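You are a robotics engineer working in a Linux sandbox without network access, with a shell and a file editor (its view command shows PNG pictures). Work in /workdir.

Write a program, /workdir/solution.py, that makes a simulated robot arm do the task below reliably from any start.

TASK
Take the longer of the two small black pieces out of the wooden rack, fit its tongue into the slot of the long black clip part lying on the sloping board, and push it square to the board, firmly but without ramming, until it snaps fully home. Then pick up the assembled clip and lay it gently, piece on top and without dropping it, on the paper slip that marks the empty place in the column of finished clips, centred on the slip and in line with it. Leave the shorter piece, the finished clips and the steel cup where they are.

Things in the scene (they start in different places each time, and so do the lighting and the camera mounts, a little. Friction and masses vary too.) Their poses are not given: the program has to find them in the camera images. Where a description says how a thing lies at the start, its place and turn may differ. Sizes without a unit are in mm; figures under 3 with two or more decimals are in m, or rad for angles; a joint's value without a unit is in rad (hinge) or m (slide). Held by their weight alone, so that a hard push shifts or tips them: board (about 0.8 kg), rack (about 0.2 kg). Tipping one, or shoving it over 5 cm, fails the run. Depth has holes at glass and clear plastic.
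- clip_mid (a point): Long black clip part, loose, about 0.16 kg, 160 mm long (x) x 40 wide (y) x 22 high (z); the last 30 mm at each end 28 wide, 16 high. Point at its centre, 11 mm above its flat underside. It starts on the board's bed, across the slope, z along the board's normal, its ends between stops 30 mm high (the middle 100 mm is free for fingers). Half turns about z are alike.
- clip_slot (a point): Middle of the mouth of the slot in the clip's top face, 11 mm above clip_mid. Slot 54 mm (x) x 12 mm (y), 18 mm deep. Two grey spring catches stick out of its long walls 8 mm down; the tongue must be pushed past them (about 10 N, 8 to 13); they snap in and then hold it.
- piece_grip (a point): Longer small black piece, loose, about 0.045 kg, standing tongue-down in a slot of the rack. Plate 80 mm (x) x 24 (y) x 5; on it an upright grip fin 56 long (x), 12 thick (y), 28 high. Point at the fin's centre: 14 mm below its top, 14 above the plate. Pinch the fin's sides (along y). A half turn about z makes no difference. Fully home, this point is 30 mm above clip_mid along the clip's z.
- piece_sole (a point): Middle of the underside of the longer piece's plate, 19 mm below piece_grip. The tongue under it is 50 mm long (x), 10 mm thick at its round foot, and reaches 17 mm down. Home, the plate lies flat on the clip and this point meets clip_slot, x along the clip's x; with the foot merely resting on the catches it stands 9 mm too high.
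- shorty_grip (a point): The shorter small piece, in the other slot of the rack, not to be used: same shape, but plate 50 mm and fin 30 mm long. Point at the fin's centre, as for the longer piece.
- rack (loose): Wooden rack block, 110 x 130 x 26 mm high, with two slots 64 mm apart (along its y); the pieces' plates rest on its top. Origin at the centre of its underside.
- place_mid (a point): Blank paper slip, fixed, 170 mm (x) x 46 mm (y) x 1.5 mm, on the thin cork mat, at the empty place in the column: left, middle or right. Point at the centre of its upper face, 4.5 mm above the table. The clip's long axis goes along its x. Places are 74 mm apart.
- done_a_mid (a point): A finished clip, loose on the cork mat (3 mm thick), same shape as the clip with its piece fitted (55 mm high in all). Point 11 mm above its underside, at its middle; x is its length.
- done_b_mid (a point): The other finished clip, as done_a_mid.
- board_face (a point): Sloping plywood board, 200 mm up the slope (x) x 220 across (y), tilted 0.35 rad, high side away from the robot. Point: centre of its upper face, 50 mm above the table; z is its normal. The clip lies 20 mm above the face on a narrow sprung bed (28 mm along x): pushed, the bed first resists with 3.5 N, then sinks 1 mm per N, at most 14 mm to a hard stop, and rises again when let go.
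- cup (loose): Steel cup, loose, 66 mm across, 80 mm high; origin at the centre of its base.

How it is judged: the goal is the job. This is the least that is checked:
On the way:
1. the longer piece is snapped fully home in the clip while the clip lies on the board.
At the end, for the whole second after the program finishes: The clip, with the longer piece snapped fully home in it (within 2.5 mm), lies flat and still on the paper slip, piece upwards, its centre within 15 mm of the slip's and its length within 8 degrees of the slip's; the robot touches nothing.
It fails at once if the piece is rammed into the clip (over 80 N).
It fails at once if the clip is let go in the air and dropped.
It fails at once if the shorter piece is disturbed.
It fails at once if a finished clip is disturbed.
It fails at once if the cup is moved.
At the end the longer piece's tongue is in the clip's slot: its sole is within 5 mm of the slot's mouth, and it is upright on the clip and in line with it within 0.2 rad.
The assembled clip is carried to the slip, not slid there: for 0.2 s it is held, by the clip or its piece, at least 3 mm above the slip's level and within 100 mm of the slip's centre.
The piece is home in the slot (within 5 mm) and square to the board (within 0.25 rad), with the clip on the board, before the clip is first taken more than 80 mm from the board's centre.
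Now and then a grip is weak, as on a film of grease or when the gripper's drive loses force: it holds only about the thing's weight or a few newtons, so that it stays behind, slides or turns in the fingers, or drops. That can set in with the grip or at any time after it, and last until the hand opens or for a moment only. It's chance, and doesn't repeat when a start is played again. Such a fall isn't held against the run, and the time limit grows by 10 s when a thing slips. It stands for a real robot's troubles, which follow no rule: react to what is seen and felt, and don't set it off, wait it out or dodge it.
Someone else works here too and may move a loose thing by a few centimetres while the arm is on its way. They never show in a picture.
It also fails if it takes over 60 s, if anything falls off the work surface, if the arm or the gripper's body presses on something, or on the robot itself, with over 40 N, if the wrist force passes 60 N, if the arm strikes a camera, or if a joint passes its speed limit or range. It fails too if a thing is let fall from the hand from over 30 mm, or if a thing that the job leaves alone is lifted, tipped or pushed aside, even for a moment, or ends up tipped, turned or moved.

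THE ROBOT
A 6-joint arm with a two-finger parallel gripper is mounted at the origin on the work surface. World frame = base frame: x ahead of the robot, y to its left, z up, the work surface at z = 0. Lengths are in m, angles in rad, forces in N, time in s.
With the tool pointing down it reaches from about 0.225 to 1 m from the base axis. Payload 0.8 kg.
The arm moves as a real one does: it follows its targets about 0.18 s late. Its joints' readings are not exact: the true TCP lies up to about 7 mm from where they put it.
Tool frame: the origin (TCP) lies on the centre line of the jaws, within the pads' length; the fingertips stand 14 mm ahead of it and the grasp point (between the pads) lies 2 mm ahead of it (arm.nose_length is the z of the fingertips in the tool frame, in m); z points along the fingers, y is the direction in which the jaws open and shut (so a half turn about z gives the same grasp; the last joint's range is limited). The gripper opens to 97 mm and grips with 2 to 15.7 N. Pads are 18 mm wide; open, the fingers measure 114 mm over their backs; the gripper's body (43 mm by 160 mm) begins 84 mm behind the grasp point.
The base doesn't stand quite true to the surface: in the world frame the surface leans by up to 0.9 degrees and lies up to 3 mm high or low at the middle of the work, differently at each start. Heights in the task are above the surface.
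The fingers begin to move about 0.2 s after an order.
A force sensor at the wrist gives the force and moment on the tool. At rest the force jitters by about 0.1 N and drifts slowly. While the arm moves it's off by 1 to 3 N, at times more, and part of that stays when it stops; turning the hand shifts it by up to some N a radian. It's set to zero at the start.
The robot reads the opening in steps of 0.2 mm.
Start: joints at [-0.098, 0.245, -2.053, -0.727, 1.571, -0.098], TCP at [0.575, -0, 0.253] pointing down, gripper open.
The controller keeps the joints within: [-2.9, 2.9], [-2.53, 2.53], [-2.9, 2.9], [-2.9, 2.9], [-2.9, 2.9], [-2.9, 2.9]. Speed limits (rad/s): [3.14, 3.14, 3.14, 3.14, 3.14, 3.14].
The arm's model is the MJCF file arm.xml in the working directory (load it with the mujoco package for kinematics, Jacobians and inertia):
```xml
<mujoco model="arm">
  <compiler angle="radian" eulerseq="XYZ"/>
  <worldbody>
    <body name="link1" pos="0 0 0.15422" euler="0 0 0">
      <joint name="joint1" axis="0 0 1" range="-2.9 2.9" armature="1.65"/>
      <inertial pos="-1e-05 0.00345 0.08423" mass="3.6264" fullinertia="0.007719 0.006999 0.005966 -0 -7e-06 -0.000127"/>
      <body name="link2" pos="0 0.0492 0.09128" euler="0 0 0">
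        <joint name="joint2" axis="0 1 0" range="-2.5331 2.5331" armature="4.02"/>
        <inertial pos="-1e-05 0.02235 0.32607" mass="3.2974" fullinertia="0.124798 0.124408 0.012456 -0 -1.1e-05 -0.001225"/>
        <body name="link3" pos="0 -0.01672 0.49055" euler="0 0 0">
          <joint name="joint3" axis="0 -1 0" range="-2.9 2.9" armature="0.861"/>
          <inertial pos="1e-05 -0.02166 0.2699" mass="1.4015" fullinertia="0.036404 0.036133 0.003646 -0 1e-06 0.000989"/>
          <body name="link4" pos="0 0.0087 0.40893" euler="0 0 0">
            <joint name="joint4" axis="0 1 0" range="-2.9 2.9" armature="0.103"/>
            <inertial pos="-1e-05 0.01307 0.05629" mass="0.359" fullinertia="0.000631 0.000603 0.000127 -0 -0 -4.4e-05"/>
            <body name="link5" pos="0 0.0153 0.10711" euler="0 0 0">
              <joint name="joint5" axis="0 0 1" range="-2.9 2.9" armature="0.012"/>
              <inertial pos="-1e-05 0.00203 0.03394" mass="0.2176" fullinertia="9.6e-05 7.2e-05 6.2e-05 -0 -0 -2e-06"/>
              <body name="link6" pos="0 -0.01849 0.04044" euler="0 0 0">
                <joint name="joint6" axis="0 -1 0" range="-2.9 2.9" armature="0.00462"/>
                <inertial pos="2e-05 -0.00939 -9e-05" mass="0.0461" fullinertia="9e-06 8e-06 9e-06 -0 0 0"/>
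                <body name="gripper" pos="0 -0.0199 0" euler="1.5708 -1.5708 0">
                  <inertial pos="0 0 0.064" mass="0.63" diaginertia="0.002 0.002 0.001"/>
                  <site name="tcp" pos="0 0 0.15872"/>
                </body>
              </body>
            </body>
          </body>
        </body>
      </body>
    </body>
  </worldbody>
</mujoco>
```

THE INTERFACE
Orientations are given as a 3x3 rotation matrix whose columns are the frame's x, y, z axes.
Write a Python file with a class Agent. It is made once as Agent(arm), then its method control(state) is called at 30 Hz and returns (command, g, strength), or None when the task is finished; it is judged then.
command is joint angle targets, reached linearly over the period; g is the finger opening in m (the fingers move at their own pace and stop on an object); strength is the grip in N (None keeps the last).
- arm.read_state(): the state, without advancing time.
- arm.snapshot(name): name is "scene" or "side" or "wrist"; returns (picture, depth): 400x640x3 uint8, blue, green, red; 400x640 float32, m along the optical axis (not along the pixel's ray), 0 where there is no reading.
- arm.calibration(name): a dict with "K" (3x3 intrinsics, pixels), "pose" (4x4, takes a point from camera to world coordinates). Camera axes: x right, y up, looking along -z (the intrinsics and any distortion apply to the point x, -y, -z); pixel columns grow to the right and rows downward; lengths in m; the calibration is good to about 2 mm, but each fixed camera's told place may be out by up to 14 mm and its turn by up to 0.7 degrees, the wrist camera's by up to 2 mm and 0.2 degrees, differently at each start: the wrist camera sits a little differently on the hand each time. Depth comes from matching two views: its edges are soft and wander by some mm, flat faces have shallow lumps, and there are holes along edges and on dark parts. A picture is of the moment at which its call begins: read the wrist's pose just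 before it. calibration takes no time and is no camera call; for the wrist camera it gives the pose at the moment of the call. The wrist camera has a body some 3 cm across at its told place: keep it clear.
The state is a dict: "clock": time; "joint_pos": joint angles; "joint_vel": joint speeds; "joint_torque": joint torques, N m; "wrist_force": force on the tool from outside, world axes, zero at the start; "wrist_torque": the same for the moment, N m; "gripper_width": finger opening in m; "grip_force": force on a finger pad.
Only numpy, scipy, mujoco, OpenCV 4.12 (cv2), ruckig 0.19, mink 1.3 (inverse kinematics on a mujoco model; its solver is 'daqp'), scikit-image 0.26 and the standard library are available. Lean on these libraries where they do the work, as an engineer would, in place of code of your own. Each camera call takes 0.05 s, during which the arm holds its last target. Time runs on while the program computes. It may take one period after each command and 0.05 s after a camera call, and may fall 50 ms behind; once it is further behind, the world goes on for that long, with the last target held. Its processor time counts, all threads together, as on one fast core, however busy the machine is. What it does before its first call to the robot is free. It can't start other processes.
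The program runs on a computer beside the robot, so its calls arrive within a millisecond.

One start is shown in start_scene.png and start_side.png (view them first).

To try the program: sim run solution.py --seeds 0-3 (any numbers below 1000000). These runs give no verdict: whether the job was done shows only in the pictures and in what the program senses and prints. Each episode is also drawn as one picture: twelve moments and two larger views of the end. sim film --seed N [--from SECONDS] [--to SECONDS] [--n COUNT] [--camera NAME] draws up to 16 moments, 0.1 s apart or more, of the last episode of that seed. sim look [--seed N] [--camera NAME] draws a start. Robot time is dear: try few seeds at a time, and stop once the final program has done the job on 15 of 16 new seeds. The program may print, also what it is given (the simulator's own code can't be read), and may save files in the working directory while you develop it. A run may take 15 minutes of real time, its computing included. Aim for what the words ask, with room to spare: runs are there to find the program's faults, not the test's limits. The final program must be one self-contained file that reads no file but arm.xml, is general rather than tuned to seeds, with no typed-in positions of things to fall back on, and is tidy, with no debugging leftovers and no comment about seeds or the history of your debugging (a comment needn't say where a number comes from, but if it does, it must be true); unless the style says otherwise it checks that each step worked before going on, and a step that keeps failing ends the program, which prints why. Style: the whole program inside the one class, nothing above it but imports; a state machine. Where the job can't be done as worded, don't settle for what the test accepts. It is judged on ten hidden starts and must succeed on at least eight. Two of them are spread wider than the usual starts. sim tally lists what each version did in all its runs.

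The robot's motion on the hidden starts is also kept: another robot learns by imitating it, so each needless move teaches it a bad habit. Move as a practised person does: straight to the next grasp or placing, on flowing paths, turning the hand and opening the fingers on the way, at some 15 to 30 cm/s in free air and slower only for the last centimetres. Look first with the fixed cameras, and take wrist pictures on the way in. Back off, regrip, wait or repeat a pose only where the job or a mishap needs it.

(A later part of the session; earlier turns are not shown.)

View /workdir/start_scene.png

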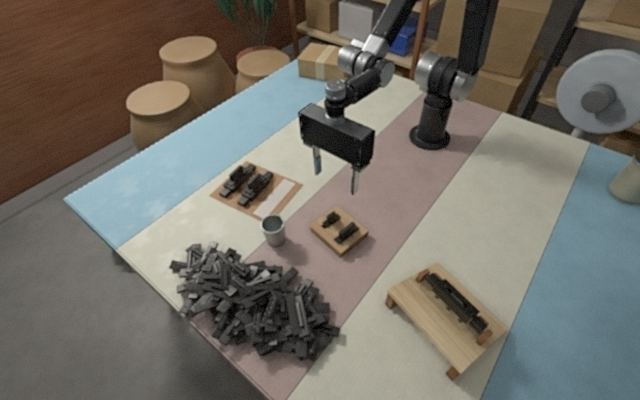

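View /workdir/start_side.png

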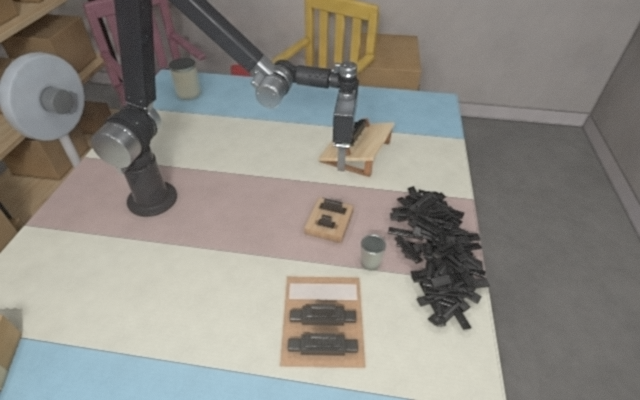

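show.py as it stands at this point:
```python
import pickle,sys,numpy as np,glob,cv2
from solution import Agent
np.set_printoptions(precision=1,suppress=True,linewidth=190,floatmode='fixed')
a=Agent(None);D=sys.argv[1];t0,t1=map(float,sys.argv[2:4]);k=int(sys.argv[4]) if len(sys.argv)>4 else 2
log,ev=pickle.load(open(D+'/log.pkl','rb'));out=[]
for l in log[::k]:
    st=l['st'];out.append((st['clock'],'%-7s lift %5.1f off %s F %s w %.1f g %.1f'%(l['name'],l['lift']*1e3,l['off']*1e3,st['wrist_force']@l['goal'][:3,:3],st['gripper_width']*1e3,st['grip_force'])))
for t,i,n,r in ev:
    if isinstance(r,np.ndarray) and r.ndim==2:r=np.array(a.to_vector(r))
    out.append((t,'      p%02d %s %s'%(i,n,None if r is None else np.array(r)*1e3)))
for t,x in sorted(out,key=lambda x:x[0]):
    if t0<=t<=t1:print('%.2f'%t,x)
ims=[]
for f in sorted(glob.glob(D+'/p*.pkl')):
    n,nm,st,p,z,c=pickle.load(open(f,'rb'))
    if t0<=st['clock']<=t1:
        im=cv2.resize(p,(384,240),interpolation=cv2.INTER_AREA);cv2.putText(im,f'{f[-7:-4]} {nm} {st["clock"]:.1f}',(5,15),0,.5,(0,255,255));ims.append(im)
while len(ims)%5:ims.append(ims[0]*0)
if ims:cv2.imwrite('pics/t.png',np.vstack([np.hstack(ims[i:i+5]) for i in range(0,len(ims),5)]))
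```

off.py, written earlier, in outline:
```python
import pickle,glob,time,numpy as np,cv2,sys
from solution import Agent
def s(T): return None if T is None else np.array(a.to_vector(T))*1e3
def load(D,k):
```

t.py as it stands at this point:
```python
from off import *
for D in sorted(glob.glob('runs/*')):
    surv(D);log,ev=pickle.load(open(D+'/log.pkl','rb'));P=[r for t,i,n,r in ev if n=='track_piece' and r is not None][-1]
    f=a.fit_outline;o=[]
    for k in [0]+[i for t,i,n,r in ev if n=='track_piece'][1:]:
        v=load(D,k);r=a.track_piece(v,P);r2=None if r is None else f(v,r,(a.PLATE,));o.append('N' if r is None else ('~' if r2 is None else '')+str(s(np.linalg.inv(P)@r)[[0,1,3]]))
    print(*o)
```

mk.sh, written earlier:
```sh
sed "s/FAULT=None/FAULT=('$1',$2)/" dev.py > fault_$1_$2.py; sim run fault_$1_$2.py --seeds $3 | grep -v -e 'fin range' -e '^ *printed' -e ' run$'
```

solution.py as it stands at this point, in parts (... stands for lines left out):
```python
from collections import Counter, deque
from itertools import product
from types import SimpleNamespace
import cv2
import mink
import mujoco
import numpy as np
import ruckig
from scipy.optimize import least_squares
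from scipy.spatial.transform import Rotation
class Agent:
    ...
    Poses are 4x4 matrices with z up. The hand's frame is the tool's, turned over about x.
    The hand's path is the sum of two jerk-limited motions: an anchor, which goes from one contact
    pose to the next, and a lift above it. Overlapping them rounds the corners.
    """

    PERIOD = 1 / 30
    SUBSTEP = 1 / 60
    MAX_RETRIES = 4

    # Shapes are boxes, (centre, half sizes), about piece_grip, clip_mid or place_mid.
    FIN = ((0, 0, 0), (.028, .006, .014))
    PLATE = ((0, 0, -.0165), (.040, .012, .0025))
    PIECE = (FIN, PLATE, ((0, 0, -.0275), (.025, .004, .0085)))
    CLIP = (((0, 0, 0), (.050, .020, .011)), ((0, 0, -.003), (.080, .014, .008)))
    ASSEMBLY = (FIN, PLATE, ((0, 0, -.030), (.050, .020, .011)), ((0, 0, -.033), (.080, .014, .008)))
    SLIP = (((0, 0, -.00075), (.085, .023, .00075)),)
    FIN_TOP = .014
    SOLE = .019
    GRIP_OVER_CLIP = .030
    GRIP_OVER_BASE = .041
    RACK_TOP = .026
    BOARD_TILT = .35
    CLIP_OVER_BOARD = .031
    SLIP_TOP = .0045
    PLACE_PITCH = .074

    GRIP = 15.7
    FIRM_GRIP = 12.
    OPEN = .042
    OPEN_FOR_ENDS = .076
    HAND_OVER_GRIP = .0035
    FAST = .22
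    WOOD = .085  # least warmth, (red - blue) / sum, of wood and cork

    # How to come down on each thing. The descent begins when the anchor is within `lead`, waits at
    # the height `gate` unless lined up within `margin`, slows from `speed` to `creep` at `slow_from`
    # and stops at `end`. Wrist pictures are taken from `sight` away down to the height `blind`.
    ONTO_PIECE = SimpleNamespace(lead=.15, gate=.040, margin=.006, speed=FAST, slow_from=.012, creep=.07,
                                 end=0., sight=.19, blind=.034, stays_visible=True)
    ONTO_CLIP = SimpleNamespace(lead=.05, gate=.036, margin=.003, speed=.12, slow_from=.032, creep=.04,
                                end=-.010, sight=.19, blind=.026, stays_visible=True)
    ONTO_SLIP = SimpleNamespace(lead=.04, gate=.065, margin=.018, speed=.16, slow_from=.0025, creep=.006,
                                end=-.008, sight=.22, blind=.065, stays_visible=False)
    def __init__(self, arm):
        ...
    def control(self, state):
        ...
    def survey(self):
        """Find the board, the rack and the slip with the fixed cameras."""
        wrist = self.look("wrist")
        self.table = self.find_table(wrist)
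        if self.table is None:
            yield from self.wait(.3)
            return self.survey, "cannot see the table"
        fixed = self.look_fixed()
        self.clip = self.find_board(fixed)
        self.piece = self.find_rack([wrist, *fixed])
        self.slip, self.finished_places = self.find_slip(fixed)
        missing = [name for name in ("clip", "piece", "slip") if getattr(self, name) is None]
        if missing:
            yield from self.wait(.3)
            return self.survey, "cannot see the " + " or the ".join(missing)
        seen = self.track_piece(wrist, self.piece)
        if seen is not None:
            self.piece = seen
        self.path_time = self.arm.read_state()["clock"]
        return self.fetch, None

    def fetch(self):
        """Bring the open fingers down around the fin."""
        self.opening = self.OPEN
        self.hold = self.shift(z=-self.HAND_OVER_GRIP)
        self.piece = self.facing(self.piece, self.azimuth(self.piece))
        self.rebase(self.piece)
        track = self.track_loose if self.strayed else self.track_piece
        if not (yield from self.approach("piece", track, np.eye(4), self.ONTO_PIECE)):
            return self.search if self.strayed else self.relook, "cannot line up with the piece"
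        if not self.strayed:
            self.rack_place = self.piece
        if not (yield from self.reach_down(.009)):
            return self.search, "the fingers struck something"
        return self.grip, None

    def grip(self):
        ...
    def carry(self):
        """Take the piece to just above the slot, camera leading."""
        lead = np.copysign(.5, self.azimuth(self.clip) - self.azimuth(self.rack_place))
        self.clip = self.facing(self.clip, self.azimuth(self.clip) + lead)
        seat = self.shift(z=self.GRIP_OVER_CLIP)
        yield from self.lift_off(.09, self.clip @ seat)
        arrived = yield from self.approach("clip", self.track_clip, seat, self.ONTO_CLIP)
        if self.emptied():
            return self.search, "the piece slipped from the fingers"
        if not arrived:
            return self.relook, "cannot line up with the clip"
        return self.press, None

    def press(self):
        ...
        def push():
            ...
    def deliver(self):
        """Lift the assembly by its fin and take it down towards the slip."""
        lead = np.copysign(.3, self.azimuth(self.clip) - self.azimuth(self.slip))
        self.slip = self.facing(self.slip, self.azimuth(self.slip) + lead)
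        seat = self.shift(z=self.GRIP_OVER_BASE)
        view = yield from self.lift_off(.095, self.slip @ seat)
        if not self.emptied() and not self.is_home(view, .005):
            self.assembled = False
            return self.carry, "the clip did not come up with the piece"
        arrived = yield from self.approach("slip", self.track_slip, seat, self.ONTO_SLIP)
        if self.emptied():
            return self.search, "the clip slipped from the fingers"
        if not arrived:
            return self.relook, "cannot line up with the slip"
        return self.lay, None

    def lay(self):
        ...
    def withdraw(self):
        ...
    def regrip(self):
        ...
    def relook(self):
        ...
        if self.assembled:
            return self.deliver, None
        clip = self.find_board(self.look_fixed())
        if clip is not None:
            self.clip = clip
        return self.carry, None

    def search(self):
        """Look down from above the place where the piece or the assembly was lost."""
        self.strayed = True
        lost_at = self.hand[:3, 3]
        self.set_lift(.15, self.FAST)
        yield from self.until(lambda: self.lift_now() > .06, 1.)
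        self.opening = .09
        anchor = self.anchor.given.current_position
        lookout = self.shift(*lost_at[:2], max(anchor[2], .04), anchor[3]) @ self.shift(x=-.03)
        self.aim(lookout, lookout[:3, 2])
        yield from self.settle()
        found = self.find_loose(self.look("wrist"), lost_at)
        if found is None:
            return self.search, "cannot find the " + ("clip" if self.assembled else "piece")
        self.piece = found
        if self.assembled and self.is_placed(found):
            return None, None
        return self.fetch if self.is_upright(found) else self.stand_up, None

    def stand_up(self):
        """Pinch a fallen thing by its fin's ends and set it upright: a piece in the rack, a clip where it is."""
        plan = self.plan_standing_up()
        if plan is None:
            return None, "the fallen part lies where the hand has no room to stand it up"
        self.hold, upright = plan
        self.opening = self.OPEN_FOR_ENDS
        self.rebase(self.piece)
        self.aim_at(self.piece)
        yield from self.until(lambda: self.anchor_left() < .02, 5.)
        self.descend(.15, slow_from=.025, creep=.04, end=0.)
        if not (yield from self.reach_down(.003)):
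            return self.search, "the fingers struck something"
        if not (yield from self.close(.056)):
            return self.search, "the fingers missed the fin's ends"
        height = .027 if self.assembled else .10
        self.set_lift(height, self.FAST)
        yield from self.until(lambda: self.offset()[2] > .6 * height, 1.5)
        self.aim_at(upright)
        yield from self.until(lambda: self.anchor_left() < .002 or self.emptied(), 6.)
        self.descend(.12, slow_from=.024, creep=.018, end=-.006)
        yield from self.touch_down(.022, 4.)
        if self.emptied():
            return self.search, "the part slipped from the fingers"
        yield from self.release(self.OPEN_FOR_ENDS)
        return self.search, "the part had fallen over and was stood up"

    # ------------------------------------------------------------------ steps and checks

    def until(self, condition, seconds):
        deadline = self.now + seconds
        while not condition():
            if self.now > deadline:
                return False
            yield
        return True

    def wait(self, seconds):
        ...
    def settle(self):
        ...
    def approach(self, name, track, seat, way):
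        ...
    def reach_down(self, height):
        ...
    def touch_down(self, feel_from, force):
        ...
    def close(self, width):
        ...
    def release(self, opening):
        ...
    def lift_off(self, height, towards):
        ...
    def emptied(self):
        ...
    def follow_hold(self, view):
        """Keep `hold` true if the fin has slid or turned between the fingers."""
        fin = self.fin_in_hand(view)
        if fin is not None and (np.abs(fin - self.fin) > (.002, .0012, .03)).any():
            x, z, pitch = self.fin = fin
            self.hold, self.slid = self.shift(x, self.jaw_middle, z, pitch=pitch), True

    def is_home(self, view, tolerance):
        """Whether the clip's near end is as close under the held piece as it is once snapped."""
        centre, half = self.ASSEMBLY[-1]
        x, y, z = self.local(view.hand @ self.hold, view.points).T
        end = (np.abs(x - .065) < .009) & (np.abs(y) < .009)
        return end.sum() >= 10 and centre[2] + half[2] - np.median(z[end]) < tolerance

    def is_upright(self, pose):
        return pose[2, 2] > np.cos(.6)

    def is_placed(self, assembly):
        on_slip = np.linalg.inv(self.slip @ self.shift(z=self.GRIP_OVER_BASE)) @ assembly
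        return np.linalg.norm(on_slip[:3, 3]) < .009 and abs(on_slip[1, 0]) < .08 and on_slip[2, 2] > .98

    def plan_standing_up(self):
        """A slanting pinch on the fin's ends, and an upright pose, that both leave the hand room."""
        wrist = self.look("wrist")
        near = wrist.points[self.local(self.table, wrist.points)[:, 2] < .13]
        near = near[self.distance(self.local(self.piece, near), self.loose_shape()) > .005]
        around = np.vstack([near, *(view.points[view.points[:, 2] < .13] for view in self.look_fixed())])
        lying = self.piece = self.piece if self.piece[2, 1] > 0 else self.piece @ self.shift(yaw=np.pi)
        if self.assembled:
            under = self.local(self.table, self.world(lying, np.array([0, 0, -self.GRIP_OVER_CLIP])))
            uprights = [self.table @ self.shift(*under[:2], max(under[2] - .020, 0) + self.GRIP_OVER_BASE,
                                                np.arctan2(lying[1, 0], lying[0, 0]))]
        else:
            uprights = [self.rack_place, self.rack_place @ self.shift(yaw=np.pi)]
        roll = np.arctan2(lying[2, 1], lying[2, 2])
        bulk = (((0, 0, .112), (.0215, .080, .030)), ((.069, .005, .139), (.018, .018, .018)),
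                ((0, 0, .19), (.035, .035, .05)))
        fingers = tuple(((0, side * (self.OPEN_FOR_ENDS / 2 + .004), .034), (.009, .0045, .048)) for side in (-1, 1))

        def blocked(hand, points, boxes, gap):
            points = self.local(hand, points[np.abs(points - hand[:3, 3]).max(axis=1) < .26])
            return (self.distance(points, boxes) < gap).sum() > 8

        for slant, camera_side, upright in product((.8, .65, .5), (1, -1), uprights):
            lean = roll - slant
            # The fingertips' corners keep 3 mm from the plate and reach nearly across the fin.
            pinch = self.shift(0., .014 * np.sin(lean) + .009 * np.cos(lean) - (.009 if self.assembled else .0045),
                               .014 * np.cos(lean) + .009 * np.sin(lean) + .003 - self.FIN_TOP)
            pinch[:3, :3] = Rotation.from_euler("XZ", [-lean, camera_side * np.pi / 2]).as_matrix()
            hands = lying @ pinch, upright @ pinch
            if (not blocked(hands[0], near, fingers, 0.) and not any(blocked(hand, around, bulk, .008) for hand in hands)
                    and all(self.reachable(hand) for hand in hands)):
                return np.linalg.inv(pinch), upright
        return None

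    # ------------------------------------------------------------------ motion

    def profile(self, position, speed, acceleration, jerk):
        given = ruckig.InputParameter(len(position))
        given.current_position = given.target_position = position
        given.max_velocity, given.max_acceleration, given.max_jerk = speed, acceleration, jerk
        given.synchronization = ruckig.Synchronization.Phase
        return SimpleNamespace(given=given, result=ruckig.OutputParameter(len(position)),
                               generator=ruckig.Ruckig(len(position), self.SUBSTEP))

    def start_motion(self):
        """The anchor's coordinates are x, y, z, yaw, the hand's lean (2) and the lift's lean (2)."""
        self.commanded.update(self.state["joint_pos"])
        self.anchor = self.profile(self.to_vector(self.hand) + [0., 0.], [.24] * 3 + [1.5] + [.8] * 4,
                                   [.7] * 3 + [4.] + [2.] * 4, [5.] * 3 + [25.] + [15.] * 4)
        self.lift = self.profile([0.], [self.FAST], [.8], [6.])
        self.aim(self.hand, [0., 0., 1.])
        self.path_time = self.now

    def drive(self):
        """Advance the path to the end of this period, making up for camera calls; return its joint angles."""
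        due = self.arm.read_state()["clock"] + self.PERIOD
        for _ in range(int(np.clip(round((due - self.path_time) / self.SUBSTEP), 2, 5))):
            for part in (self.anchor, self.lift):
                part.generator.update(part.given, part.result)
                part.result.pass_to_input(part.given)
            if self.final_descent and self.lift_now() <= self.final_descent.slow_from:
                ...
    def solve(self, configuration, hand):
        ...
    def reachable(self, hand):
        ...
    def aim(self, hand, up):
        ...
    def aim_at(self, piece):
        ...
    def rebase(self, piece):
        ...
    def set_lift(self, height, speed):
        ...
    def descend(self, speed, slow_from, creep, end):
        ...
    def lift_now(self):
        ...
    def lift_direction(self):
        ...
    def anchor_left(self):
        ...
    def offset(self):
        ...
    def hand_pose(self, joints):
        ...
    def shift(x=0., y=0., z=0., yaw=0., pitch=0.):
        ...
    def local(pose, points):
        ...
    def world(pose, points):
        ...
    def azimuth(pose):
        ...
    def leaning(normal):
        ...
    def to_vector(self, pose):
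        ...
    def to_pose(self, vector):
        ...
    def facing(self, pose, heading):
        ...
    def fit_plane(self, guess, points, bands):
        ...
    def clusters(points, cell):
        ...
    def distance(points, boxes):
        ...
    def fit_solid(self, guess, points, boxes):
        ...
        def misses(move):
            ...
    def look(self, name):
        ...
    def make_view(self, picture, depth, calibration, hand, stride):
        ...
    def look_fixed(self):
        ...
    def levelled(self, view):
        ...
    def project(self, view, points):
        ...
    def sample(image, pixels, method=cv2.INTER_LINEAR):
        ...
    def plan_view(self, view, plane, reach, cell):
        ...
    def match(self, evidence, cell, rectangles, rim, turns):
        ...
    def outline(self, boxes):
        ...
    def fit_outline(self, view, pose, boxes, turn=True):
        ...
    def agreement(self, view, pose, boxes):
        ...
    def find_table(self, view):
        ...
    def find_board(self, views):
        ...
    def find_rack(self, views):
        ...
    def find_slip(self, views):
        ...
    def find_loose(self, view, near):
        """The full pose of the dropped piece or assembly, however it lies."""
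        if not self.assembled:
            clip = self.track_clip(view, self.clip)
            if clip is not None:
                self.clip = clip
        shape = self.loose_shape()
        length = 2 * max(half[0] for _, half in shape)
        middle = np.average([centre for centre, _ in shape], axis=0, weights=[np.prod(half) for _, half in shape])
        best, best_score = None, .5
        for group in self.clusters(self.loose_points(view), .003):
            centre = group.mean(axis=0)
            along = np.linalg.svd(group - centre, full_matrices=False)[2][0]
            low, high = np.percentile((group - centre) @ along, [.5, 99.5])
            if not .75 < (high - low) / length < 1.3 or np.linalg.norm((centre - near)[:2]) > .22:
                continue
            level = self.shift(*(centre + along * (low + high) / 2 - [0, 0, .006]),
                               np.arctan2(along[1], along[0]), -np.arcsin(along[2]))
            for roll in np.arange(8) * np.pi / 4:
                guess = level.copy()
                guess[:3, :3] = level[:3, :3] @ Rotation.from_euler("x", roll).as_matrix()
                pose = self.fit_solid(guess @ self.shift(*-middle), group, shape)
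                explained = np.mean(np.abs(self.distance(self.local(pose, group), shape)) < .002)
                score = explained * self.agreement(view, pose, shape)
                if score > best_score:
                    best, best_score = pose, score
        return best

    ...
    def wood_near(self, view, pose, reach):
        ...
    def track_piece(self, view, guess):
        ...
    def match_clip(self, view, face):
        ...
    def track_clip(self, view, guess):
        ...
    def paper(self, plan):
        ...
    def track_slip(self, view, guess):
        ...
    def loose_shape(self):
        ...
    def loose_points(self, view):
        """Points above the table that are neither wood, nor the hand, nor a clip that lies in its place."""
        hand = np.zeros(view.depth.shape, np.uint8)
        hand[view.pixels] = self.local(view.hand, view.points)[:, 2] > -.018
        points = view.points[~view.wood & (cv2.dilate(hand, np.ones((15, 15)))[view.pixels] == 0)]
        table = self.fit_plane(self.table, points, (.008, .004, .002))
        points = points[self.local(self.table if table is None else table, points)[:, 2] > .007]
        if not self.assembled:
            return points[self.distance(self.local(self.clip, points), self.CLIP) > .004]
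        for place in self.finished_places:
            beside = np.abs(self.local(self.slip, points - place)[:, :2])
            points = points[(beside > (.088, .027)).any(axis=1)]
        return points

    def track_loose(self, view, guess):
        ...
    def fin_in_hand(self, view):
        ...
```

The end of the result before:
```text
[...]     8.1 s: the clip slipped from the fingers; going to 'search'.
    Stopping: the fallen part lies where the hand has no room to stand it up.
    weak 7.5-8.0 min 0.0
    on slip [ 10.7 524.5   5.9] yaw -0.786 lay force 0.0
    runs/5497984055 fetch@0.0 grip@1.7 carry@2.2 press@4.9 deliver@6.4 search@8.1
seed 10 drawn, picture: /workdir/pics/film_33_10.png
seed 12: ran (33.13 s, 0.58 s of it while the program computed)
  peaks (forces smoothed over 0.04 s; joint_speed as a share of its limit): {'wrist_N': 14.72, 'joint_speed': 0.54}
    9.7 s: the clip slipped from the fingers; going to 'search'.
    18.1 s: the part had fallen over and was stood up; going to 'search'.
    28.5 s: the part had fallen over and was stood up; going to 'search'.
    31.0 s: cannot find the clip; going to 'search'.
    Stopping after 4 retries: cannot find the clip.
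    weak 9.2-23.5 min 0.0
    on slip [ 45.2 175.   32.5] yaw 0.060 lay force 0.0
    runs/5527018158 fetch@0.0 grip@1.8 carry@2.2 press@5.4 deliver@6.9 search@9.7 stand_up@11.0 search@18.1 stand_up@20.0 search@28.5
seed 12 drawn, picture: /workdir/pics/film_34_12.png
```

```bash
cd /workdir; python show.py runs/5375089080 5.9 7.4 2 | cut -c1-110; python show.py runs/5455795171 20.3 21.8 2 | cut -c1-110; cp pics/t.png pics/t1.png; python show.py runs/5408489766 6.6 7.3 2 | cut -c1-110;  python show.py runs/5497984055 7.9 12 30 | cut -c1-110; cp pics/t.png pics/t2.png; python show.py runs/5527018158 9.5 31.5 12 | cut -c1-110; sim film --seed 12 --from 9 --to 30 --n 16 --camera side
```

View /workdir/pics/t.png

View /workdir/pics/t2.png

```text
5.90 fetch   lift   2.5 off [ 1.1 -3.8 22.4] F [-0.4  0.5 -0.1] w 42.0 g 0.0
5.97 fetch   lift   0.3 off [ 1.1 -3.2 15.8] F [-0.7  0.9  0.4] w 42.0 g 0.0
6.03 fetch   lift   0.0 off [ 0.7 -2.4 10.0] F [0.1 0.7 0.4] w 42.0 g 0.0
6.10 grip    lift   0.0 off [ 0.4 -1.6  5.5] F [-1.1 -0.5 -0.1] w 42.0 g 0.0
6.17 grip    lift   0.0 off [ 0.1 -1.0  2.8] F [-0.3 -0.7 -0.4] w 42.0 g 0.0
6.23 grip    lift   0.0 off [ 0.1 -0.6  1.5] F [-0.5 -0.1 -0.1] w 42.0 g 0.0
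6.30 grip    lift   0.0 off [ 0.2 -0.3  1.0] F [-0.4  0.0 -0.3] w 40.3 g 0.0
6.37 grip    lift   0.0 off [ 0.3 -0.2  0.8] F [-0.4  0.2 -0.1] w 32.9 g 0.0
6.43 grip    lift   0.0 off [ 0.3 -0.1  0.6] F [-0.5  0.1  0.2] w 23.6 g 0.0
6.50 grip    lift   0.0 off [ 0.3 -0.0  0.6] F [-0.5 -1.1  0.6] w 13.9 g 0.1
6.53       p15 fin_in_hand [ 0.7 -3.0  0.7]
6.62 carry   lift   1.6 off [0.3 0.0 0.5] F [-0.9  0.2  2.0] w 11.9 g 15.7
6.68 carry   lift   6.0 off [ 0.3 -0.0  0.5] F [-0.8  0.1  1.9] w 11.9 g 15.7
6.75 carry   lift  14.0 off [ 0.3 -0.0  0.5] F [-0.7  0.2  2.1] w 11.9 g 15.7
6.82 carry   lift  25.5 off [-0.3  0.1  0.5] F [ 0.4 -0.1  1.9] w 11.9 g 15.7
6.88 carry   lift  39.4 off [-2.0  0.4  2.9] F [ 0.0 -0.0 -1.1] w 11.9 g 15.7
6.95 carry   lift  54.0 off [ -67.5 -295.4  -72.1] F [-0.1 -0.5 -0.8] w 11.9 g 5.4
7.02 carry   lift  67.5 off [ -65.1 -296.5  -61.8] F [-0.1 -0.2 -1.3] w 11.9 g 5.0
7.08 carry   lift  78.2 off [ -63.0 -297.6  -50.0] F [-0.9  0.0 -0.4] w 11.9 g 5.0
7.12       p16 fin_in_hand [  5.3 -31.2 150.1]
7.20 search  lift  88.4 off [29.4  6.2 49.3] F [-0.0 -0.8 -0.8] w 1.8 g 0.0
7.27 search  lift  90.3 off [30.8  8.5 61.0] F [ 0.2 -2.1 -0.4] w 0.5 g 0.0
7.33 search  lift  91.3 off [32.3 14.1 72.2] F [-0.1 -0.7  1.4] w 0.5 g 0.0
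7.40 search  lift  93.2 off [34.8 22.0 82.8] F [-0.5  0.8  0.9] w 0.5 g 0.0
20.31 fetch   lift  11.3 off [ 1.0 -0.0 30.7] F [ 0.0 -1.1  0.5] w 42.0 g 0.0
20.38 fetch   lift   6.9 off [ 0.9  1.3 24.4] F [ 1.0 -1.5  1.2] w 42.0 g 0.0
20.44 fetch   lift   3.5 off [ 0.4  2.3 17.7] F [ 0.3 -0.5  0.1] w 42.0 g 0.0
20.51 fetch   lift   1.3 off [ 0.0  2.6 12.0] F [-0.1 -0.0  0.2] w 42.0 g 0.0
20.57 grip    lift   0.2 off [-0.1  2.6  7.5] F [ 0.5  0.2 -0.1] w 42.0 g 0.0
20.64 grip    lift   0.0 off [-0.2  1.9  4.1] F [-0.1 -0.7 -0.3] w 42.0 g 0.0
20.71 grip    lift  -0.0 off [-0.3  1.4  1.8] F [-0.5  0.2 -0.3] w 42.0 g 0.0
20.77 grip    lift  -0.0 off [-0.2  1.0  0.7] F [-0.1 -0.0  0.2] w 42.0 g 0.0
20.84 grip    lift  -0.0 off [-0.1  0.8  0.4] F [-0.2 -0.1  0.5] w 37.0 g 0.0
20.91 grip    lift  -0.0 off [0.1 0.6 0.3] F [-0.2 -0.2  0.3] w 28.4 g 0.0
20.98 grip    lift  -0.0 off [0.2 0.6 0.4] F [-0.4 -0.0  0.4] w 18.7 g 0.0
21.04 carry   lift   0.6 off [0.3 0.5 0.4] F [ 0.1 -0.2  1.3] w 11.9 g 15.6
21.04       p28 fin_in_hand [ 1.1 -3.5  1.8]
21.16 carry   lift   3.4 off [0.3 0.2 0.4] F [-0.1  0.4  1.4] w 11.9 g 15.6
21.23 carry   lift   9.6 off [0.3 0.0 0.4] F [-0.2  0.2  0.9] w 11.9 g 8.8
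21.29 carry   lift  19.4 off [-0.0 -0.1  0.2] F [ 1.0 -0.2  0.9] w 11.9 g 1.4
21.36 carry   lift  32.3 off [-1.4  0.1  0.9] F [-0.1 -0.7 -0.8] w 11.9 g 1.1
21.43 carry   lift  46.7 off [-2.1  0.0  6.5] F [ 0.8  0.2 -0.0] w 11.9 g 1.1
21.49 carry   lift  61.0 off [ 104.0 -397.6  -89.9] F [ 0.3 -1.2 -1.3] w 11.9 g 1.1
21.56 search  lift  81.3 off [28.9  8.1 28.0] F [ 0.3 -0.4  0.4] w 7.9 g 0.0
21.56       p29 fin_in_hand [  3.0 -31.5  -2.4]
21.68 search  lift  91.4 off [27.2  8.3 49.6] F [-0.7 -0.4  0.3] w 0.6 g 0.0
21.74 search  lift 102.6 off [25.4  8.6 60.5] F [-0.2 -0.8  0.2] w 0.5 g 0.0
6.61 deliver lift  -5.5 off [  1.7   2.7 -13.9] F [-1.8 -1.2 14.4] w 11.9 g 15.7
6.67 deliver lift   5.4 off [  1.7   2.7 -13.9] F [-1.8 -1.1 13.8] w 11.9 g 15.7
6.74 deliver lift  19.0 off [  1.7   2.6 -12.5] F [-1.7 -2.2  2.1] w 13.6 g 3.2
6.81 deliver lift  33.6 off [ 2.9  2.7 -6.8] F [ 2.3 -0.1  1.1] w 16.9 g 0.7
6.88 deliver lift  48.2 off [221.9 477.3  64.7] F [ 0.3  0.2 -1.1] w 17.7 g 0.0
6.94 deliver lift  62.7 off [217.8 475.8  75.7] F [-0.8  0.9 -1.6] w 18.0 g 0.0
7.01 deliver lift  75.6 off [213.8 474.3  88.8] F [ 2.4 -2.0 -0.7] w 18.0 g 0.0
7.08 carry   lift  90.4 off [ 2.9  0.0 41.7] F [ 0.2 -1.7 -0.2] w 18.0 g 0.0
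7.08       p18 fin_in_hand None
7.08       p18 is_home 0.0
7.08       p19 fin_in_hand None
7.24 search  lift  94.0 off [-4.0 29.7 69.6] F [0.3 1.4 1.5] w 8.9 g 0.0
8.01 deliver lift  95.0 off [ 57.9 360.9 134.0] F [-0.5 -1.6 -0.8] w 16.3 g 0.0
9.01 search  lift 150.0 off [ -0.5 -47.2 144.0] F [-0.7  0.5  0.7] w 89.5 g 0.0
9.34       p18 find_loose [  428.1   241.9    10.0 -2106.2  -998.4 -1652.1]
9.50 deliver lift  95.0 off [-11.5 182.5 115.8] F [0.1 1.7 1.3] w 18.0 g 0.0
9.57       p20 fin_in_hand None
9.57       p20 track_slip [ 554.3 -280.3    5.2  130.6   -7.0    2.6]
9.95 search  lift 111.3 off [ 30.0 -47.3  96.2] F [0.1 0.3 0.4] w 2.1 g 0.0
10.35 search  lift 150.0 off [ 18.3 -89.1 132.2] F [ 0.0  0.3 -0.1] w 58.1 g 0.0
10.75 search  lift 150.0 off [  8.4 -33.6 149.4] F [-0.6 -1.7  0.1] w 90.0 g 0.0
10.98       p21 find_loose [  572.8   -90.8    44.9 -2965.4  1552.2   286.9]
11.49 stand_up lift 158.7 off [-57.0 -63.1 157.8] F [-1.1 -0.6  0.3] w 90.0 g 0.0
11.89 stand_up lift 158.7 off [-43.8 -42.1 160.3] F [ 0.2  0.5 -1.0] w 76.0 g 0.0
12.29 stand_up lift 158.7 off [-27.0 -21.9 160.4] F [0.5 0.6 0.4] w 76.0 g 0.0
12.69 stand_up lift 137.7 off [ -9.8  -3.7 158.6] F [-0.6  1.0 -0.2] w 76.0 g 0.0
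13.09 stand_up lift  77.8 off [  2.0  -1.6 112.3] F [-0.1 -0.1  1.0] w 76.0 g 0.0
13.49 stand_up lift  27.2 off [ 1.9 -1.4 51.8] F [-0.3 -0.8 -0.7] w 76.0 g 0.0
13.89 stand_up lift  11.0 off [ 0.4 -0.5 20.1] F [-0.3 -0.0  0.9] w 76.0 g 0.0
14.29 stand_up lift   0.0 off [0.0 0.3 3.5] F [-0.1 -0.3  0.3] w 76.0 g 0.0
14.69 stand_up lift   0.0 off [0.2 0.2 0.2] F [0.1 0.0 0.1] w 57.5 g 0.1
15.09 stand_up lift  25.1 off [-2.0  1.3  3.1] F [-0.4 -0.2 -3.2] w 55.9 g 15.7
15.49 stand_up lift  27.0 off [  5.7 -41.0   5.8] F [-0.0  0.9 -2.4] w 55.9 g 15.7
15.89 stand_up lift  27.0 off [  9.4 -40.0  10.2] F [-0.3  0.3 -2.5] w 55.9 g 15.7
16.29 stand_up lift  27.0 off [  7.7 -30.9  14.1] F [-0.0 -0.5 -2.0] w 55.9 g 15.7
16.69 stand_up lift  27.0 off [  6.4 -21.9  19.2] F [ 0.9 -1.3 -1.6] w 55.9 g 15.7
17.09 stand_up lift  27.0 off [  6.2 -13.0  27.8] F [-0.3  0.0 -2.6] w 55.9 g 15.7
17.49 stand_up lift  27.0 off [ 4.6 -3.9 31.1] F [-1.0 -0.2 -1.7] w 55.9 g 15.7
17.89 stand_up lift  20.1 off [ 4.5 -1.1 30.9] F [ 0.5 -1.6  9.6] w 55.9 g 15.7
18.29 search  lift  42.6 off [ 0.7 -0.2 24.7] F [ 0.1  0.5 -0.5] w 75.2 g 0.0
18.69 search  lift 126.8 off [-11.0  31.6  78.8] F [ 0.4 -0.8  1.9] w 81.1 g 0.0
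19.09 search  lift 150.0 off [-10.5  28.9 140.7] F [-1.0 -0.1  1.1] w 90.0 g 0.0
19.49 search  lift 150.0 off [ -7.4  16.5 144.1] F [-0.3  0.5  0.2] w 90.0 g 0.0
19.89 search  lift 150.0 off [ -4.1   6.3 144.9] F [-0.1 -0.2 -0.5] w 90.0 g 0.0
20.02       p25 find_loose [ 576.4 -100.7   36.4  179.1 1913.9  363.6]
20.63 stand_up lift 179.2 off [ -2.3  21.8 179.1] F [ 0.1  0.2 -0.2] w 85.0 g 0.0
21.03 stand_up lift 179.2 off [ -1.5  15.9 184.3] F [0.1 0.8 0.4] w 76.0 g 0.0
21.43 stand_up lift 143.2 off [ -0.1   6.6 175.9] F [0.5 1.2 1.0] w 76.0 g 0.0
21.83 stand_up lift  83.2 off [  0.9  -0.6 120.2] F [-0.2 -1.5  0.5] w 76.0 g 0.0
22.23 stand_up lift  29.2 off [ 2.3 -1.1 56.6] F [0.4 0.5 0.6] w 76.0 g 0.0
22.63 stand_up lift  12.5 off [ 0.5 -0.1 21.5] F [-0.4  0.0 -0.6] w 76.0 g 0.0
23.03 stand_up lift  -0.0 off [0.1 0.3 4.9] F [-0.2  0.4  0.2] w 76.0 g 0.0
23.43 stand_up lift  -0.0 off [0.2 0.2 0.2] F [-0.3 -0.1 -0.1] w 62.4 g 0.0
23.83 stand_up lift  23.1 off [-2.0  0.3  1.1] F [-0.5  0.0 -3.9] w 55.9 g 15.7
24.23 stand_up lift  27.0 off [  5.8 -40.1  -4.2] F [-0.4  0.3 -2.5] w 55.9 g 15.7
24.63 stand_up lift  27.0 off [  8.2 -42.0  -0.1] F [ 0.1 -0.1 -1.5] w 55.9 g 15.7
25.03 stand_up lift  27.0 off [  6.7 -34.9   4.6] F [ 0.1  0.1 -2.9] w 55.9 g 15.7
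25.43 stand_up lift  27.0 off [  5.6 -28.0  10.0] F [-0.6 -1.2 -2.4] w 55.9 g 15.7
25.83 stand_up lift  27.0 off [  6.0 -21.2  20.2] F [ 0.0  0.3 -2.3] w 55.9 g 15.7
26.23 stand_up lift  27.0 off [  4.9 -14.2  24.7] F [-0.4  0.2 -1.5] w 55.9 g 15.7
26.63 stand_up lift  27.0 off [ 1.3 -7.4 28.1] F [ 0.6  0.4 -0.7] w 55.9 g 15.7
27.03 stand_up lift  20.9 off [-1.0 -2.8 26.9] F [ 0.4  0.2 -1.5] w 55.9 g 15.7
27.43 stand_up lift  13.7 off [-0.1 -0.2 17.7] F [-0.2  0.2 -1.7] w 55.9 g 15.7
27.83 stand_up lift   6.5 off [ 0.0  0.0 10.2] F [-0.7  0.1 -2.0] w 55.9 g 15.7
28.23 stand_up lift  -0.7 off [0.0 0.1 3.1] F [-0.1  0.5 -0.7] w 55.9 g 15.6
28.63 search  lift   6.5 off [0.7 0.0 0.0] F [-0.0 -0.1  0.4] w 69.6 g 0.0
29.03 search  lift  78.9 off [-5.2 29.6 33.9] F [-0.3  0.4  2.1] w 76.0 g 0.0
29.43 search  lift 147.9 off [ -3.6  32.8 118.0] F [-0.3  0.2  0.9] w 89.7 g 0.0
29.83 search  lift 150.0 off [ -6.6  26.2 146.2] F [-0.3 -0.2  1.4] w 90.0 g 0.0
30.23 search  lift 150.0 off [ -5.2  17.9 146.1] F [-0.2  0.3 -0.7] w 90.0 g 0.0
30.63 search  lift 150.0 off [ -3.4   9.8 146.1] F [-0.7 -0.6 -0.1] w 90.0 g 0.0
31.00       p29 find_loose None
31.16 search  lift 150.0 off [ -4.6  27.3 148.8] F [0.1 0.3 0.1] w 90.0 g 0.0
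picture: /workdir/pics/part_1_12.png
```

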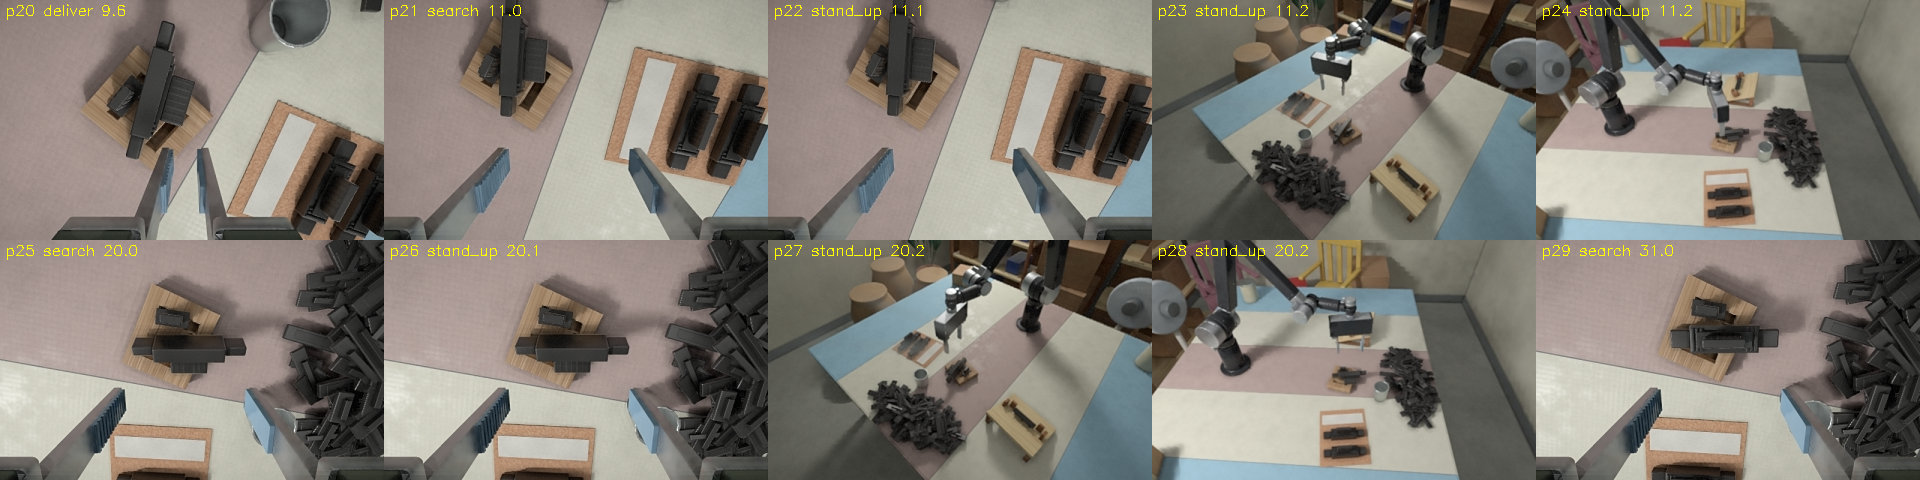

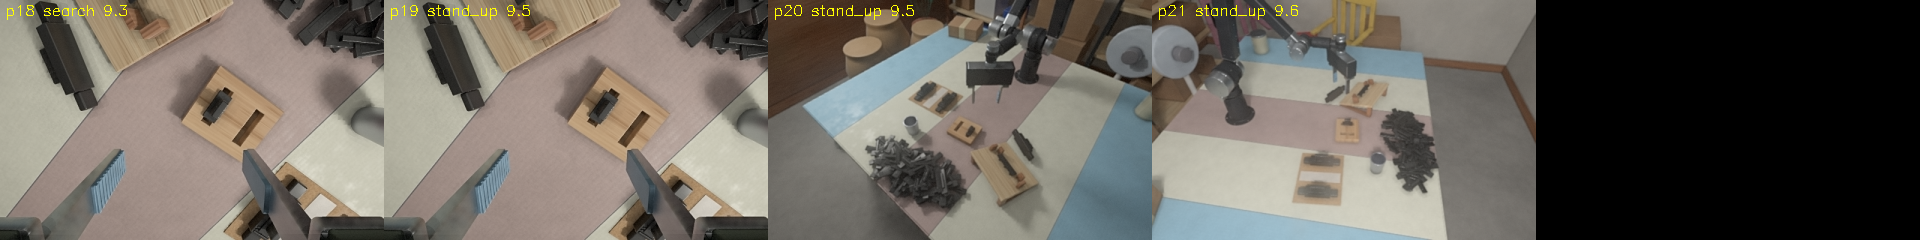

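```bash
cd /workdir; python - <<'E'
s=open('solution.py').read()
def rep(a,b):
    global s
    assert s.count(a)==1,a
    s=s.replace(a,b)
def between(a,b,new):
    global s
    i=s.index(a);j=s.index(b,i);s=s[:i]+new+s[j:]
rep("MAX_RETRIES = 4","MAX_RETRIES = 5")
rep('''        yield from self.lift_off(.09, self.clip @ seat)
''','''        view = yield from self.lift_off(.09, self.clip @ seat)
        if self.retries[self.carry] and self.is_home(view, .002):
            self.assembled = True
            return self.deliver, "the piece was home after all"
''')
rep('''        if not self.emptied() and not self.is_home(view, .005):
''','''        if not self.slid and not self.is_home(view, .005):
''')
rep('''        if fin is not None and (np.abs(fin - self.fin) > (.002, .0012, .03)).any():
''','''        if fin is None:
            self.slid = True
        elif (np.abs(fin - self.fin) > (.002, .0012, .03)).any():
''')
rep("centre[2] + half[2] - np.median(z[end]) < tolerance","abs(centre[2] + half[2] - np.median(z[end])) < tolerance")
between("    def search(self):","    # ------------------------------------------------------------------ steps and checks",'''    def search(self):
        """Look down on the place where the piece or the assembly was lost, if need be from other sides."""
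        self.strayed = True
        lost_at = self.hand[:3, 3]
        self.set_lift(.15, self.FAST)
        yield from self.until(lambda: self.lift_now() > .06, 1.)
        self.opening = .09
        level, yaw = self.anchor.given.current_position[2:4]
        azimuth = self.azimuth(self.hand)
        for rise, heading in ((0., yaw), (.07, azimuth - .8), (.07, azimuth + .8)):
            lookout = self.shift(*lost_at[:2], max(level, .04) + rise, heading) @ self.shift(x=-.03)
            self.aim(lookout, lookout[:3, 2])
            yield from self.settle()
            found = self.find_loose(self.look("wrist"), lost_at)
            if found is None:
                continue
            self.piece = found
            if self.assembled and self.is_placed(found):
                return None, None
            return self.fetch if self.is_upright(found) else self.stand_up, None
        return None, "cannot find the dropped " + ("clip" if self.assembled else "piece")

    def stand_up(self):
        """Pinch a fallen part by its fin's ends and set it upright, or first move it to open table."""
        plan = self.plan_standing_up()
        if plan is None:
            return None, "the fallen part lies where the hand has no room to pinch it"
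        self.hold, place = plan
        self.opening = self.OPEN_FOR_ENDS
        self.rebase(self.piece)
        self.aim_at(self.piece)
        yield from self.until(lambda: self.anchor_left() < .02, 5.)
        self.descend(.15, slow_from=.025, creep=.04, end=0.)
        if not (yield from self.reach_down(.003)):
            return self.search, "the fingers struck something"
        if not (yield from self.close(.056)):
            return self.search, "the fingers missed the fin's ends"
        height = .027 if self.assembled and self.is_upright(place) else .10
        self.set_lift(height, self.FAST)
        yield from self.until(lambda: self.offset()[2] > .6 * height, 1.5)
        self.aim_at(place)
        yield from self.until(lambda: self.anchor_left() < .002 or self.emptied(), 6.)
        if not self.emptied():
            self.descend(.12, slow_from=.024, creep=.018, end=-.008)
            yield from self.touch_down(.022, 4.)
        if self.emptied():
            return self.search, "the fallen part slipped from the fingers"
        self.piece = self.hand @ self.hold
        yield from self.release(self.OPEN_FOR_ENDS)
        return self.search, "the fallen part was " + ("stood up" if self.is_upright(place) else "moved to open table")

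''')
between("    def plan_standing_up(self):","    # ------------------------------------------------------------------ motion",'''    def plan_standing_up(self):
        """A hold on the fin's ends and a place to set the part down that both leave the hand room.

        The hand slants one way to pinch and the other way to set the part upright: a piece in the rack,
        an assembly where it lies. Failing that it pinches from above and only moves the part.
        """
        wrist = self.look("wrist")
        near, *far = (view.points[view.points[:, 2] < .13] for view in (wrist, *self.look_fixed()))
        near = near[self.distance(self.local(self.piece, near), self.loose_shape()) > .005]
        around = np.vstack([near, *far])
        lying = self.piece = self.piece if self.piece[2, 1] > 0 else self.piece @ self.shift(yaw=np.pi)
        roll = np.arctan2(lying[2, 1], lying[2, 2])
        if self.assembled:
            under = self.local(self.table, self.world(lying, np.array([0, 0, -self.SOLE])))
            support = max(self.lowest(np.linalg.inv(self.table) @ lying), 0)
            uprights = [self.table @ self.shift(*under[:2], support + self.GRIP_OVER_BASE,
                                                np.arctan2(lying[1, 0], lying[0, 0]))]
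        else:
            uprights = [self.rack_place, self.rack_place @ self.shift(yaw=np.pi)]
        options = [*product((.8, .65, .5), uprights), *product((0., .25, -.25), self.open_places(around, roll))]

        def blocked(hand, points, boxes, gap):
            points = self.local(hand, points[np.abs(points - hand[:3, 3]).max(axis=1) < .26])
            return (self.distance(points, boxes) < gap).sum() > 8

        for (slant, place), camera_side in product(options, (1, -1)):
            # The fingertips' corners keep 3 mm from the plate and reach nearly across the fin.
            sine, cosine = np.sin(roll - slant), abs(np.cos(roll - slant))
            pinch = self.shift(0., .014 * sine + .009 * cosine - .005, .014 * cosine + .009 * sine + .003 - self.FIN_TOP)
            pinch[:3, :3] = Rotation.from_euler("XZ", [slant - roll, camera_side * np.pi / 2]).as_matrix()
            hands = lying @ pinch, place @ pinch
            if (all(self.reachable(hand) for hand in hands) and not blocked(hands[0], near, self.FINGERS_FOR_ENDS, 0.)
                    and not any(blocked(hand, around, self.HAND_BULK, .008) for hand in hands)):
                return np.linalg.inv(pinch), place
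        return None

    def open_places(self, scenery, roll):
        """Poses, lying as now but in line with the arm, at the nearest spot with nothing around it."""
        raised = self.local(self.table, scenery)
        raised = raised[(raised[:, 2] > .015) & (np.linalg.norm(scenery - self.piece[:3, 3], axis=1) > .03)][::4, :2]
        spots = [self.table @ self.shift(*self.local(self.table, [reach * np.cos(turn), reach * np.sin(turn), 0])[:2],
                                         yaw=turn)
                 for reach, turn in product(np.arange(.33, .6, .04), np.arange(-1.1, 1.11, .1))]
        spots.sort(key=lambda spot: np.linalg.norm(spot[:3, 3] - self.piece[:3, 3]))
        for spot in spots:
            if np.sum(np.linalg.norm(raised - self.local(self.table, spot[:3, 3])[:2], axis=1) < .14) < 5:
                lying = np.eye(4)
                lying[:3, :3] = Rotation.from_euler("x", roll).as_matrix()
                return [spot @ self.shift(z=-self.lowest(lying), yaw=yaw) @ lying for yaw in (0., np.pi)]
        return []

    def lowest(self, pose):
        """Height of the loose part's lowest corner."""
        return min(self.world(pose, np.array(centre))[2] - np.abs(pose[2, :3]) @ half for centre, half in self.loose_shape())

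''')
rep('''    FAST = .22
''','''    # The gripper's body, the camera and the wrist, and the fingers when open for the fin's ends.
    HAND_BULK = (((0, 0, .112), (.0215, .080, .030)), ((.069, -.005, .139), (.018, .018, .018)),
                 ((0, 0, .190), (.035, .035, .050)))
    FINGERS_FOR_ENDS = (((0, -.042, .034), (.009, .0045, .048)), ((0, .042, .034), (.009, .0045, .048)))
    FAST = .22
''')
rep('''        shape = self.loose_shape()
        length =''','''        best, best_score = self.track_loose(view, self.piece), .5
        if best is not None:
            return best
        shape = self.loose_shape()
        length =''')
rep('''        best, best_score = None, .5
        for group in self.clusters(self.loose_points''','''        for group in self.clusters(self.loose_points''')
rep("np.linalg.norm((centre - near)[:2]) > .22","np.linalg.norm((centre - near)[:2]) > .3")
rep('''        if not self.assembled:
            return points[self.distance(self.local(self.clip''','''        points = points[self.distance(self.local(self.rack_place, points), self.BESIDE_PIECE) > 0]
        if not self.assembled:
            return points[self.distance(self.local(self.clip''')
rep('''    FIN_TOP = .014
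''','''    # Room for the shorter piece in the rack, on whichever side of the longer one it stands.
    BESIDE_PIECE = (((0, -.064, 0), (.030, .016, .019)), ((0, .064, 0), (.030, .016, .019)))
    FIN_TOP = .014
''')
rep('"""Points above the table that are neither wood, nor the hand, nor a clip that lies in its place."""','"""Points above the table that are not wood, the hand, the shorter piece or a clip in its place."""')
open('solution.py','w').write(s)
E
cat > t.py <<'E'
from off import *
D='runs/5497984055';surv(D);log,ev=pickle.load(open(D+'/log.pkl','rb'));a.assembled=True
a.rack_place=[r for t,i,n,r in ev if n=='track_piece'][-1];a.piece=a.clip@a.shift(z=.03)
v=load(D,18);a.hand=v.hand;a.commanded.update(log[-1]['q']);a.piece=a.find_loose(v,v.hand[:3,3]);print(s(a.piece))
it=iter([19,20,21]);a.look=lambda n:load(D,next(it));t=time.process_time();p=a.plan_standing_up();print(p and (s(a.piece@np.linalg.inv(p[0])),s(p[1]),s(p[1]@np.linalg.inv(p[0]))),time.process_time()-t)
E
python t.py;  bash mk.sh deliver 0.1 13; bash mk.sh deliver 0.9 10; bash mk.sh carry 0.5 4; bash mk.sh carry 1.6 7
```

```text
[  428.   242.    10. -2106.  -998. -1652.]
(array([ 423.,  245.,   20., -546.,   -7.,    4.]), array([ 314.,  323.,   14.,  786., 1362., 1393.]), array([ 318.,  318.,   24., 2371.,    6.,   19.])) 0.9467715140000004
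seed 13: ran (16.99 s, 0.11 s of it while the program computed)
  peaks (forces smoothed over 0.04 s; joint_speed as a share of its limit): {'wrist_N': 14.52, 'joint_speed': 0.47}
    7.3 s: the clip slipped from the fingers; going to 'search'.
    Done: the assembled clip lies on the slip.
    weak 6.7-7.2 min 0.0
    on slip [-2.6 -0.2 41.1] yaw -0.003 lay force 13.2
    runs/5653597763 fetch@0.0 grip@1.7 carry@2.2 press@5.0 deliver@6.4 search@7.3 fetch@8.6 grip@10.1 deliver@10.6 lay@13.7 withdraw@14.9
seed 13 drawn, picture: /workdir/pics/film_35_13.png
seed 10: ran (59.39 s, 2.36 s of it while the program computed)
  peaks (forces smoothed over 0.04 s; joint_speed as a share of its limit): {'wrist_N': 37.52, 'joint_speed': 0.64}
    8.1 s: the clip slipped from the fingers; going to 'search'.
    19.5 s: the fallen part was moved to open table; going to 'search'.
    30.0 s: the fallen part was moved to open table; going to 'search'.
    39.1 s: the fallen part was moved to open table; going to 'search'.
    48.9 s: the fallen part was moved to open table; going to 'search'.
    weak 7.5-54.9 min 0.0
    on slip [-250.1   23.6    3.7] yaw -0.863 lay force 0.0
    runs/5708705859 fetch@0.0 grip@1.7 carry@2.2 press@4.9 deliver@6.4 search@8.1 stand_up@9.3 search@19.5 stand_up@20.7 search@30.0 stand_up@31.2 search@39.1 stand_up@40.4 search@48.9 stand_up@50.1
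seed 10 drawn, picture: /workdir/pics/film_36_10.png
seed 4: ran (30.23 s, 0.53 s of it while the program computed)
  peaks (forces smoothed over 0.04 s; joint_speed as a share of its limit): {'wrist_N': 14.32, 'joint_speed': 0.51}
    3.6 s: the piece slipped from the fingers; going to 'search'.
    14.8 s: the fallen part was stood up; going to 'search'.
    Done: the assembled clip lies on the slip.
    weak 3.0-9.4 min 0.0
    on slip [-1.7  0.3 41.7] yaw -0.003 lay force 11.9
    runs/5741442859 fetch@0.0 grip@1.8 carry@2.3 search@3.6 stand_up@4.9 search@14.8 fetch@16.9 grip@19.1 carry@19.6 press@22.4 deliver@23.7 lay@27.1 withdraw@28.1
seed 4 drawn, picture: /workdir/pics/film_37_4.png
seed 7: ran (16.05 s, 1.35 s of it while the program computed)
  peaks (forces smoothed over 0.04 s; joint_speed as a share of its limit): {'wrist_N': 19.66, 'joint_speed': 0.49}
    4.6 s: the piece slipped from the fingers; going to 'search'.
    12.8 s: the fingers struck something; going to 'search'.
    Stopping: the fallen part lies where the hand has no room to pinch it.
    weak 4.1-5.0 min 0.0
    runs/5760801049 fetch@0.0 grip@1.7 carry@2.2 search@4.6 stand_up@7.5 search@12.8
seed 7 drawn, picture: /workdir/pics/film_38_7.png
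```

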